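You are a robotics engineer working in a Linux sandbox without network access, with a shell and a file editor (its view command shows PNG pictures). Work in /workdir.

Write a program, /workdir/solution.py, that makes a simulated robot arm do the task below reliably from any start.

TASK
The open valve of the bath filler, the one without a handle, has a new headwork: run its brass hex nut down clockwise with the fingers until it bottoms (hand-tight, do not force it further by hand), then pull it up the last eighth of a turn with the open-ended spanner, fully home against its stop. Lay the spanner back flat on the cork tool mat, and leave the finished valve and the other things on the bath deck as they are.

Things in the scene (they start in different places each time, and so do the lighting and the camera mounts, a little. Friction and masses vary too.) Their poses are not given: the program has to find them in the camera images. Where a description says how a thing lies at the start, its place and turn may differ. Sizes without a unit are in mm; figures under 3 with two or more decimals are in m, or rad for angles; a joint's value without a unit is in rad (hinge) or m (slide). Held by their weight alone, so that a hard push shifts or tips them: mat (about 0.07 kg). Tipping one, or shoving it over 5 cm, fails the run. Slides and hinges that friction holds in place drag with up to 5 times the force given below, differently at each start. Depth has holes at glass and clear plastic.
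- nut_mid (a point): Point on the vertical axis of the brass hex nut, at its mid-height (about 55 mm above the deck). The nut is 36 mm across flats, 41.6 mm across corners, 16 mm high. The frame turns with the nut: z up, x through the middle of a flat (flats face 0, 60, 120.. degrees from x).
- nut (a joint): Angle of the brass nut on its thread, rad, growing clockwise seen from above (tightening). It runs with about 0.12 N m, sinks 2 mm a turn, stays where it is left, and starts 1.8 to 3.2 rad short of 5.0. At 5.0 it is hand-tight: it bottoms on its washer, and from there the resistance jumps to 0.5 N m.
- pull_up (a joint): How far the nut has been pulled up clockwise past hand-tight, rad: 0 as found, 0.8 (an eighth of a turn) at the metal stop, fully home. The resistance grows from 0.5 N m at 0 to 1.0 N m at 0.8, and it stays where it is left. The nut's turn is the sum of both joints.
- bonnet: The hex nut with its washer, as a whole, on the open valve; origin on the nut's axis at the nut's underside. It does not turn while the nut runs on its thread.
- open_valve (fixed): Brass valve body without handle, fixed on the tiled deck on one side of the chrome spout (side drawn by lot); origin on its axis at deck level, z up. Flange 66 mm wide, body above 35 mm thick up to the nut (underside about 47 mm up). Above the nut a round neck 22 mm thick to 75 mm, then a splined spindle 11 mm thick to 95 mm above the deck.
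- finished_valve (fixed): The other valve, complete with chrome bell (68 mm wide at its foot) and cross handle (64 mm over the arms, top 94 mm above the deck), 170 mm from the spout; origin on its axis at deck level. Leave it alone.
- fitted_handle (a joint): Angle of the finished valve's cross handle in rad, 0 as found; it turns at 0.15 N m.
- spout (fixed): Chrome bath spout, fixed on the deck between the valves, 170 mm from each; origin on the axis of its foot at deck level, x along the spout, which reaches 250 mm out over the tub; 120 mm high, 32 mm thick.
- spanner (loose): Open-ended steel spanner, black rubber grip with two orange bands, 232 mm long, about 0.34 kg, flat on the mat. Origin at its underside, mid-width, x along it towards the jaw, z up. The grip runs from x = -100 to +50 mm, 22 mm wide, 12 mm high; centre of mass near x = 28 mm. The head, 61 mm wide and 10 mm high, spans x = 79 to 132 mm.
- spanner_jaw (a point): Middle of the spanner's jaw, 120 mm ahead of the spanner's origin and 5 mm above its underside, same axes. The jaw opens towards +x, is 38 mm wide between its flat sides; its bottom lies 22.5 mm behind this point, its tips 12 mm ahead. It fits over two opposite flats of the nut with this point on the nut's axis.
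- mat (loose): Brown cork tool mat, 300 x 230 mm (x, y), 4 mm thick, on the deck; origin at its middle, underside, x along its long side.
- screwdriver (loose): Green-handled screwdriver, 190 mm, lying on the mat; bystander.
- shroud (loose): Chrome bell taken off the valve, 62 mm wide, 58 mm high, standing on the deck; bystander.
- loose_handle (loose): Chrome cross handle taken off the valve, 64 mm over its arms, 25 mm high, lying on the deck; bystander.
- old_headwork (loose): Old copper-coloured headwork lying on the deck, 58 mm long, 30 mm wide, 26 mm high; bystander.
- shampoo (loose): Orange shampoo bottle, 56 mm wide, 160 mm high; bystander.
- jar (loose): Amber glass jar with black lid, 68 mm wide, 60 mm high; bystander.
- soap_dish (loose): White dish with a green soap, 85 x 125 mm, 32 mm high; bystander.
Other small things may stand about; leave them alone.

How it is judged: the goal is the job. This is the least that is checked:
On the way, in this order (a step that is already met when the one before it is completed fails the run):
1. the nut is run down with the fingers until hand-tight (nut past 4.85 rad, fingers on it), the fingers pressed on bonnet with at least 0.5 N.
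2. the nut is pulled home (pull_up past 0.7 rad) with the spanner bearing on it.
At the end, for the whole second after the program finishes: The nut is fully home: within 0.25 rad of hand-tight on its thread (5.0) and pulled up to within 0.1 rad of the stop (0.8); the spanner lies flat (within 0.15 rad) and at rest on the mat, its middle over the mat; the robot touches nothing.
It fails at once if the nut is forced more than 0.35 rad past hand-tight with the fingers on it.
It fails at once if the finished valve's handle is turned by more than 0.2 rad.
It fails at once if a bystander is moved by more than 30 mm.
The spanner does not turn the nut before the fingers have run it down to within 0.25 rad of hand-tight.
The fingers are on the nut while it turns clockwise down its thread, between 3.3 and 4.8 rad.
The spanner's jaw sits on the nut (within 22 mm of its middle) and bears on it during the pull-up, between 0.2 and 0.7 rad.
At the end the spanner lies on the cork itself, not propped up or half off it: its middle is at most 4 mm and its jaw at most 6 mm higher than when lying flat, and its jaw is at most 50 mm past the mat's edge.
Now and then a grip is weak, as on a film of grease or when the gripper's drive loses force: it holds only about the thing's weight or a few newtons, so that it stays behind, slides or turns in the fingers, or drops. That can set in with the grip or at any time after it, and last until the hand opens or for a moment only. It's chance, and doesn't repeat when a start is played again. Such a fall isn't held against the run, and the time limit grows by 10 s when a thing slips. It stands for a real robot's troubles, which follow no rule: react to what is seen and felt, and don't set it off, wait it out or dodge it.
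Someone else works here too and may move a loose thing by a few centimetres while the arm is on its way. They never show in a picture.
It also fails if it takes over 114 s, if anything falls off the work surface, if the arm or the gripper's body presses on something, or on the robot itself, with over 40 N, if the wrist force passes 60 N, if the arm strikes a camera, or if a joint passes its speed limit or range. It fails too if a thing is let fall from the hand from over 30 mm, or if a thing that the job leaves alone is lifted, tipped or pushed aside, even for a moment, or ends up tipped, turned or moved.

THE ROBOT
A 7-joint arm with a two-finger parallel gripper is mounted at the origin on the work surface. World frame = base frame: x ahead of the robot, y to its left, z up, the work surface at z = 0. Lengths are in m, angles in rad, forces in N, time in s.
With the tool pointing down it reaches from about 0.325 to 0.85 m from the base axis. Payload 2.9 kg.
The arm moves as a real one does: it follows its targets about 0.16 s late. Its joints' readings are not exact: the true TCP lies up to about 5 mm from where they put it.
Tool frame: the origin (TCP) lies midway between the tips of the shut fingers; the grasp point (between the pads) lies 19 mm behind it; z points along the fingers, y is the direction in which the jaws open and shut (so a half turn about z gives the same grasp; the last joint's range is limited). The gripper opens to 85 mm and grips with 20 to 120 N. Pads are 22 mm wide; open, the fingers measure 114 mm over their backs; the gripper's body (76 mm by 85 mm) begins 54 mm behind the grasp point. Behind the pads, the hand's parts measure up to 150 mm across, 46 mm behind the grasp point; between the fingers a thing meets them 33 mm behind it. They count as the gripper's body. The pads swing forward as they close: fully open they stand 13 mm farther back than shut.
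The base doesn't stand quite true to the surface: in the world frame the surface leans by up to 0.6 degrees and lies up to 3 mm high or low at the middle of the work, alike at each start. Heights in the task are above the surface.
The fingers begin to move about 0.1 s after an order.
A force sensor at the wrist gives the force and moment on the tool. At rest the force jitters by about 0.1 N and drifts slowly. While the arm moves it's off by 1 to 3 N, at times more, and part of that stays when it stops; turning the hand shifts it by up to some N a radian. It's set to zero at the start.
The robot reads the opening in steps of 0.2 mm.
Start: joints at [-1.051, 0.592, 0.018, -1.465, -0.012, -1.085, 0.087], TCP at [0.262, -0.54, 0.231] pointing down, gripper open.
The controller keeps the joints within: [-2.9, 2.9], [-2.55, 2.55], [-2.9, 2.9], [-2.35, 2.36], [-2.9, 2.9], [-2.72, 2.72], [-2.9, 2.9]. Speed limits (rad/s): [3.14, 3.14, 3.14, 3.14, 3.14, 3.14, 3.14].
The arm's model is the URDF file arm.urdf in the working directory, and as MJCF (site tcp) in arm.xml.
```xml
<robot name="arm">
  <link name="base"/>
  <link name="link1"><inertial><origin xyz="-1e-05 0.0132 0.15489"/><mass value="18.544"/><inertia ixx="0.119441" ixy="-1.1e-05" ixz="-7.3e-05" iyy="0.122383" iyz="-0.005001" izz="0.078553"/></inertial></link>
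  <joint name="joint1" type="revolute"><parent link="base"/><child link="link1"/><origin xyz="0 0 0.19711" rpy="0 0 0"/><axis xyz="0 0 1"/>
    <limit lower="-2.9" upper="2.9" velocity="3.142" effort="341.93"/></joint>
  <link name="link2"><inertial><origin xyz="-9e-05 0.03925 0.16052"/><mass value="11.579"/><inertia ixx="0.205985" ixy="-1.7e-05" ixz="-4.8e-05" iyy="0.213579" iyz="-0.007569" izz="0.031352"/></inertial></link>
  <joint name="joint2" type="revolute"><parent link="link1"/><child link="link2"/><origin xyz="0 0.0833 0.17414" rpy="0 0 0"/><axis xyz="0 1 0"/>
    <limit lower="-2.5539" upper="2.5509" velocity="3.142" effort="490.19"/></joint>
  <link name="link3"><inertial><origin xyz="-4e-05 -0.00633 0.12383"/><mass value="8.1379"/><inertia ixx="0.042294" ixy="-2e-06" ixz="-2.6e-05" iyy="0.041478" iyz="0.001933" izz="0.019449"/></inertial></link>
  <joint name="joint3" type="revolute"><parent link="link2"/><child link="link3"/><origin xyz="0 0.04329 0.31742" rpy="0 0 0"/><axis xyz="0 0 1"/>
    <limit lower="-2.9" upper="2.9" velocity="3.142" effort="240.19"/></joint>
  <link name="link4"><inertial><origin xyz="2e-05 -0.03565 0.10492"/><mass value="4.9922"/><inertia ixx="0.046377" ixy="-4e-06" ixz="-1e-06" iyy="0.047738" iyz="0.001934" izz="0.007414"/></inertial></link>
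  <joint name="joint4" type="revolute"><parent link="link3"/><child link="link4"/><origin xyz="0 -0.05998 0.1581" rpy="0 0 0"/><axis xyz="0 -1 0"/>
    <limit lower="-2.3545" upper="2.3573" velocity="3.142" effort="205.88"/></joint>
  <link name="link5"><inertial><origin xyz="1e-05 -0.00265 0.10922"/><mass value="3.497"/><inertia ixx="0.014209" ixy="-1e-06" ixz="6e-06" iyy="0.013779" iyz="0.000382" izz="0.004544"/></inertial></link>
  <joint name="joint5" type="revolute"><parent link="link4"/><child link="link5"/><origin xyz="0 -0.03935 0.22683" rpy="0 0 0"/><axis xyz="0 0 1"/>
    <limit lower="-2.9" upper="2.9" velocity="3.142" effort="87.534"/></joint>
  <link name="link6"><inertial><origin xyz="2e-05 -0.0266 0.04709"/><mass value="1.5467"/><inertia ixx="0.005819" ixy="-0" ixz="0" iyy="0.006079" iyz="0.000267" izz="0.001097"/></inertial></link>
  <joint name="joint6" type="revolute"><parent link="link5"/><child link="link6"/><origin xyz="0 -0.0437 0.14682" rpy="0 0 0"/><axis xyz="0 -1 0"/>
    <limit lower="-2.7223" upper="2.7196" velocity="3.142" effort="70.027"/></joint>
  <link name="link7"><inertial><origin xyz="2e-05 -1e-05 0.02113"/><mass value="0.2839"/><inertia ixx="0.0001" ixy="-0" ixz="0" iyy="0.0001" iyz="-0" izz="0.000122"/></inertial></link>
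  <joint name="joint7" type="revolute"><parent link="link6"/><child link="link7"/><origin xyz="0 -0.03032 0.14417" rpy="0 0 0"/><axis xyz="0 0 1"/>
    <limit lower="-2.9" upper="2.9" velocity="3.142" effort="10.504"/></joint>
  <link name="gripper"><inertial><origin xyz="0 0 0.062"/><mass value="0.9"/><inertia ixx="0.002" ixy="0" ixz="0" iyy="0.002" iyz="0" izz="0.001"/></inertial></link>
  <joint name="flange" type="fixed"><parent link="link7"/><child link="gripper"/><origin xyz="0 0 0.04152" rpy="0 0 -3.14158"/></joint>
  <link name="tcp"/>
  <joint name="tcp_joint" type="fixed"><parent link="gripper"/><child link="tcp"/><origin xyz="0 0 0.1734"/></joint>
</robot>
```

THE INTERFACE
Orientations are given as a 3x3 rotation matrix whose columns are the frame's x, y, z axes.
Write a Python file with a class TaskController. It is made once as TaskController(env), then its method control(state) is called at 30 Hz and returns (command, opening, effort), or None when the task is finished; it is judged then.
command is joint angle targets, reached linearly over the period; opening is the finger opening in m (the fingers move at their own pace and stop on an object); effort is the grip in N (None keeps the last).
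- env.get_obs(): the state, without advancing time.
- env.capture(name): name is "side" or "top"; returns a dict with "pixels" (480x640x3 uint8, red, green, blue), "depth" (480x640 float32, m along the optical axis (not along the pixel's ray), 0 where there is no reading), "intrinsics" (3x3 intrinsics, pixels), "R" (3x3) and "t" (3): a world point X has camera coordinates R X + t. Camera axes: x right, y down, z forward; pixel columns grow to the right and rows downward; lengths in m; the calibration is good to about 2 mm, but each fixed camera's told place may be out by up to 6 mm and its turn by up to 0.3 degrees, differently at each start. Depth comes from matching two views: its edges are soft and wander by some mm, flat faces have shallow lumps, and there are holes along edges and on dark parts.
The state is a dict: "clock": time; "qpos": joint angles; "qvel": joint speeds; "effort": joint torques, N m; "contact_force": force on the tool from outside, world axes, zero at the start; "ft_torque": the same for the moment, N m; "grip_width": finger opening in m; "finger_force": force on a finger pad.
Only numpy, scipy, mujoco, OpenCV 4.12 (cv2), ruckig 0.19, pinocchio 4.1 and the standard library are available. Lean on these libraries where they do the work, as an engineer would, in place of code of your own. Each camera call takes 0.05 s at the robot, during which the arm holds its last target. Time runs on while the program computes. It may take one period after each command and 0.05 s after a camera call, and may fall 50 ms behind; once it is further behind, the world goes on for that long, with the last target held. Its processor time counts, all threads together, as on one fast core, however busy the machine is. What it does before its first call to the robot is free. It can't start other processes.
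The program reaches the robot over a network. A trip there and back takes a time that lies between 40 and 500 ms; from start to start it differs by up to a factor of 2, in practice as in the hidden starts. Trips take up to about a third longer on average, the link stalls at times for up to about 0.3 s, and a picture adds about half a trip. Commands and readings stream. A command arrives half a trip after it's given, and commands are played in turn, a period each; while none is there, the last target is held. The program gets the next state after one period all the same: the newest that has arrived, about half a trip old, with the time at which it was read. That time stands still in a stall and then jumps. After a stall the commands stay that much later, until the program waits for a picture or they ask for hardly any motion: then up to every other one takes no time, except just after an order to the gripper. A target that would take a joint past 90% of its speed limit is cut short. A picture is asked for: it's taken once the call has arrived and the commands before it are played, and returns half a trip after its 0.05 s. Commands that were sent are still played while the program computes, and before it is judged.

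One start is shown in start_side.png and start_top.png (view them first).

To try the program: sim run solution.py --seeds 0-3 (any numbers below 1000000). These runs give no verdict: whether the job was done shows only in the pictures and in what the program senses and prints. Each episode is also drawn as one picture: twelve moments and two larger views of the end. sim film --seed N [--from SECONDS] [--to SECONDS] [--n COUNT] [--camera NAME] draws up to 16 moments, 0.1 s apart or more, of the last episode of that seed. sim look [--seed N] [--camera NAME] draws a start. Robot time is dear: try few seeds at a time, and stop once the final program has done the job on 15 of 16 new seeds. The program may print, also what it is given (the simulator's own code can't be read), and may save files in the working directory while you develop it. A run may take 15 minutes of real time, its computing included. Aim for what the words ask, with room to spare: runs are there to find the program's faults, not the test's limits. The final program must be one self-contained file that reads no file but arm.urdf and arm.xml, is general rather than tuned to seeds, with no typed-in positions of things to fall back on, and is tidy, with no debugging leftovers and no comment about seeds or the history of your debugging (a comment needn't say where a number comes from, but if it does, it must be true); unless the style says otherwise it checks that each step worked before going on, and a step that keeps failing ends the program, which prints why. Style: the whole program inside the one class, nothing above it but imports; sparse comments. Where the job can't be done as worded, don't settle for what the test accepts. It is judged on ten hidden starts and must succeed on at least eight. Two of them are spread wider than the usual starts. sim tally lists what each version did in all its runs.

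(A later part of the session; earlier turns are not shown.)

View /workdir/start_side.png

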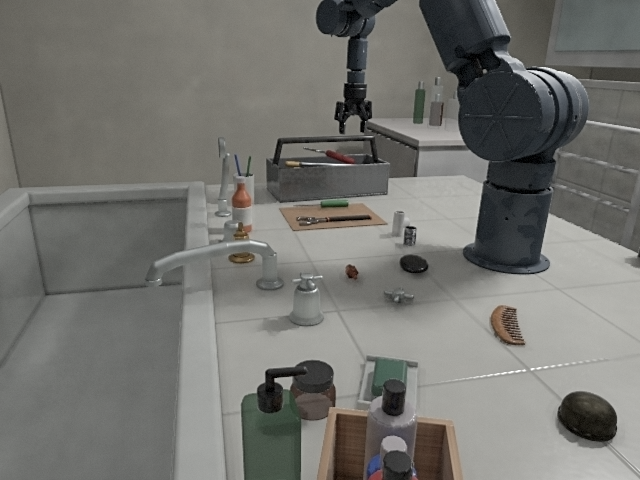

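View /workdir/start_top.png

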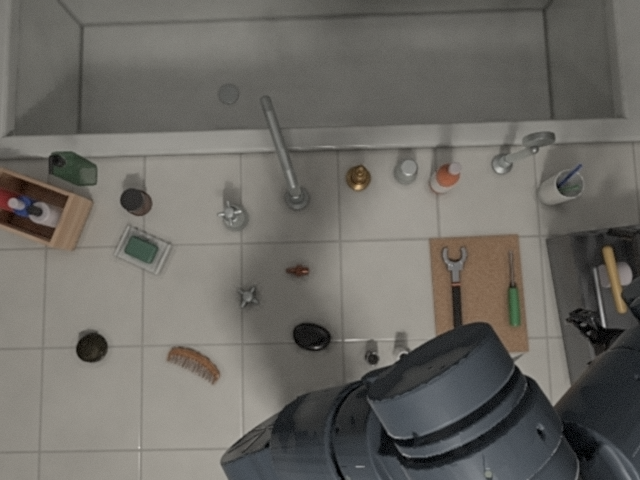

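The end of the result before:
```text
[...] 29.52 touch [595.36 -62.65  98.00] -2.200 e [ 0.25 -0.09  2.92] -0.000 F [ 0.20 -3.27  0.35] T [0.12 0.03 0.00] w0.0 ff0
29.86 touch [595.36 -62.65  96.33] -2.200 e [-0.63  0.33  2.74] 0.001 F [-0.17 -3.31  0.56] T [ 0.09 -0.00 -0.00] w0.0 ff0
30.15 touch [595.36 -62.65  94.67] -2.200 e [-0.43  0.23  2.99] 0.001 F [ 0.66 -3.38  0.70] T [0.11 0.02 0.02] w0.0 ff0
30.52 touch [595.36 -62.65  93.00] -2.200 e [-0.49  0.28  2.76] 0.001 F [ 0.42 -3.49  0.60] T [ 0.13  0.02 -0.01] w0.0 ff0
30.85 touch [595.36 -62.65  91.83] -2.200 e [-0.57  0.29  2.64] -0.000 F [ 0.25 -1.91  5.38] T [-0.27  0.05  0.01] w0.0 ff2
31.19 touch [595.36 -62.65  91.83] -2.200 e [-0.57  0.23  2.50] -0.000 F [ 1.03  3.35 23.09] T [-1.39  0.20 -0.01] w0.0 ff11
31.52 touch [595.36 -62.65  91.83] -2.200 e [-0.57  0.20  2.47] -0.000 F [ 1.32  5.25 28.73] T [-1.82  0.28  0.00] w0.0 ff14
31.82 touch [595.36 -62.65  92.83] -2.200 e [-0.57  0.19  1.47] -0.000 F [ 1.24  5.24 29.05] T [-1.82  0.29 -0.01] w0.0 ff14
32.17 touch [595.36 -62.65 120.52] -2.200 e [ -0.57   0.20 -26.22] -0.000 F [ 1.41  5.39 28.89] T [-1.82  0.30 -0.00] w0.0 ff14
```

```bash
cd /workdir; cat > f.py <<'E'
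import pickle,glob,numpy as np
np.set_printoptions(precision=2,suppress=True,linewidth=200)
for f in sorted(glob.glob('data/e1*')):
    log=pickle.load(open(f,'rb'))
    L=[(h,s) for t,s,p,h,o,e in log if t in('turn',) and s['finger_force']>15]
    H=np.array([h for h,s in L]); Y=np.c_[np.sin(H[:,3]),-np.cos(H[:,3])]
    Fy=np.array([s['ft_torque'][:2] for h,s in L]); Fy=(Fy*np.c_[np.cos(H[:,3]),np.sin(H[:,3])]).sum(1)/-.2
    b=(H[:,:2]*Y).sum(1)*1e3
    for A in (Y,np.c_[Y,np.ones(len(Y))],np.c_[Y,Fy],np.c_[Y,Fy,np.ones(len(Y))]):
        w=np.linalg.lstsq(A,b,rcond=None)[0]; print(f,w.round(3).tolist(),(b-A@w).std().round(3))
    print(' vision',log[100][2][:2]*1e3)
    ck=np.array([s['clock'] for t,s,*_ in log]); print(' gaps',np.sort(np.diff(ck))[-5:], (np.diff(ck)==0).mean())
E
python f.py
```

```bash
cd /workdir; sim film --seed 2 --from 5 --to 30 --n 6 --camera top
```

```text
data/e1_432.pkl [425.859, -11.838] 0.091
data/e1_432.pkl [425.942, -11.894, -0.083] 0.088
data/e1_432.pkl [425.737, -11.635, -0.022] 0.025
data/e1_432.pkl [425.844, -11.704, -0.022, -0.108] 0.004
 vision [432.73 -11.86]
 gaps [0.15 0.15 0.16 0.18 0.3 ] 0.01905829596412556
data/e1_567.pkl [569.878, -35.136] 0.095
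data/e1_567.pkl [569.79, -34.837, 0.262] 0.08
data/e1_567.pkl [569.877, -35.506, -0.026] 0.025
data/e1_567.pkl [569.834, -35.327, -0.024, 0.128] 0.005
 vision [567.84 -26.9 ]
 gaps [0.07 0.07 0.07 0.14 0.23] 0.005780346820809248
data/e1_597.pkl [591.119, -62.189] 0.028
data/e1_597.pkl [591.094, -62.255, -0.055] 0.015
data/e1_597.pkl [590.984, -62.345, -0.029] 0.017
data/e1_597.pkl [591.014, -62.338, -0.019, -0.041] 0.004
 vision [597.7  -62.54]
 gaps [0.21 0.22 0.22 0.26 0.28] 0.03941908713692946
```

```text
picture: /workdir/pics/part_0_2.png
```

View /workdir/pics/part_0_2.png

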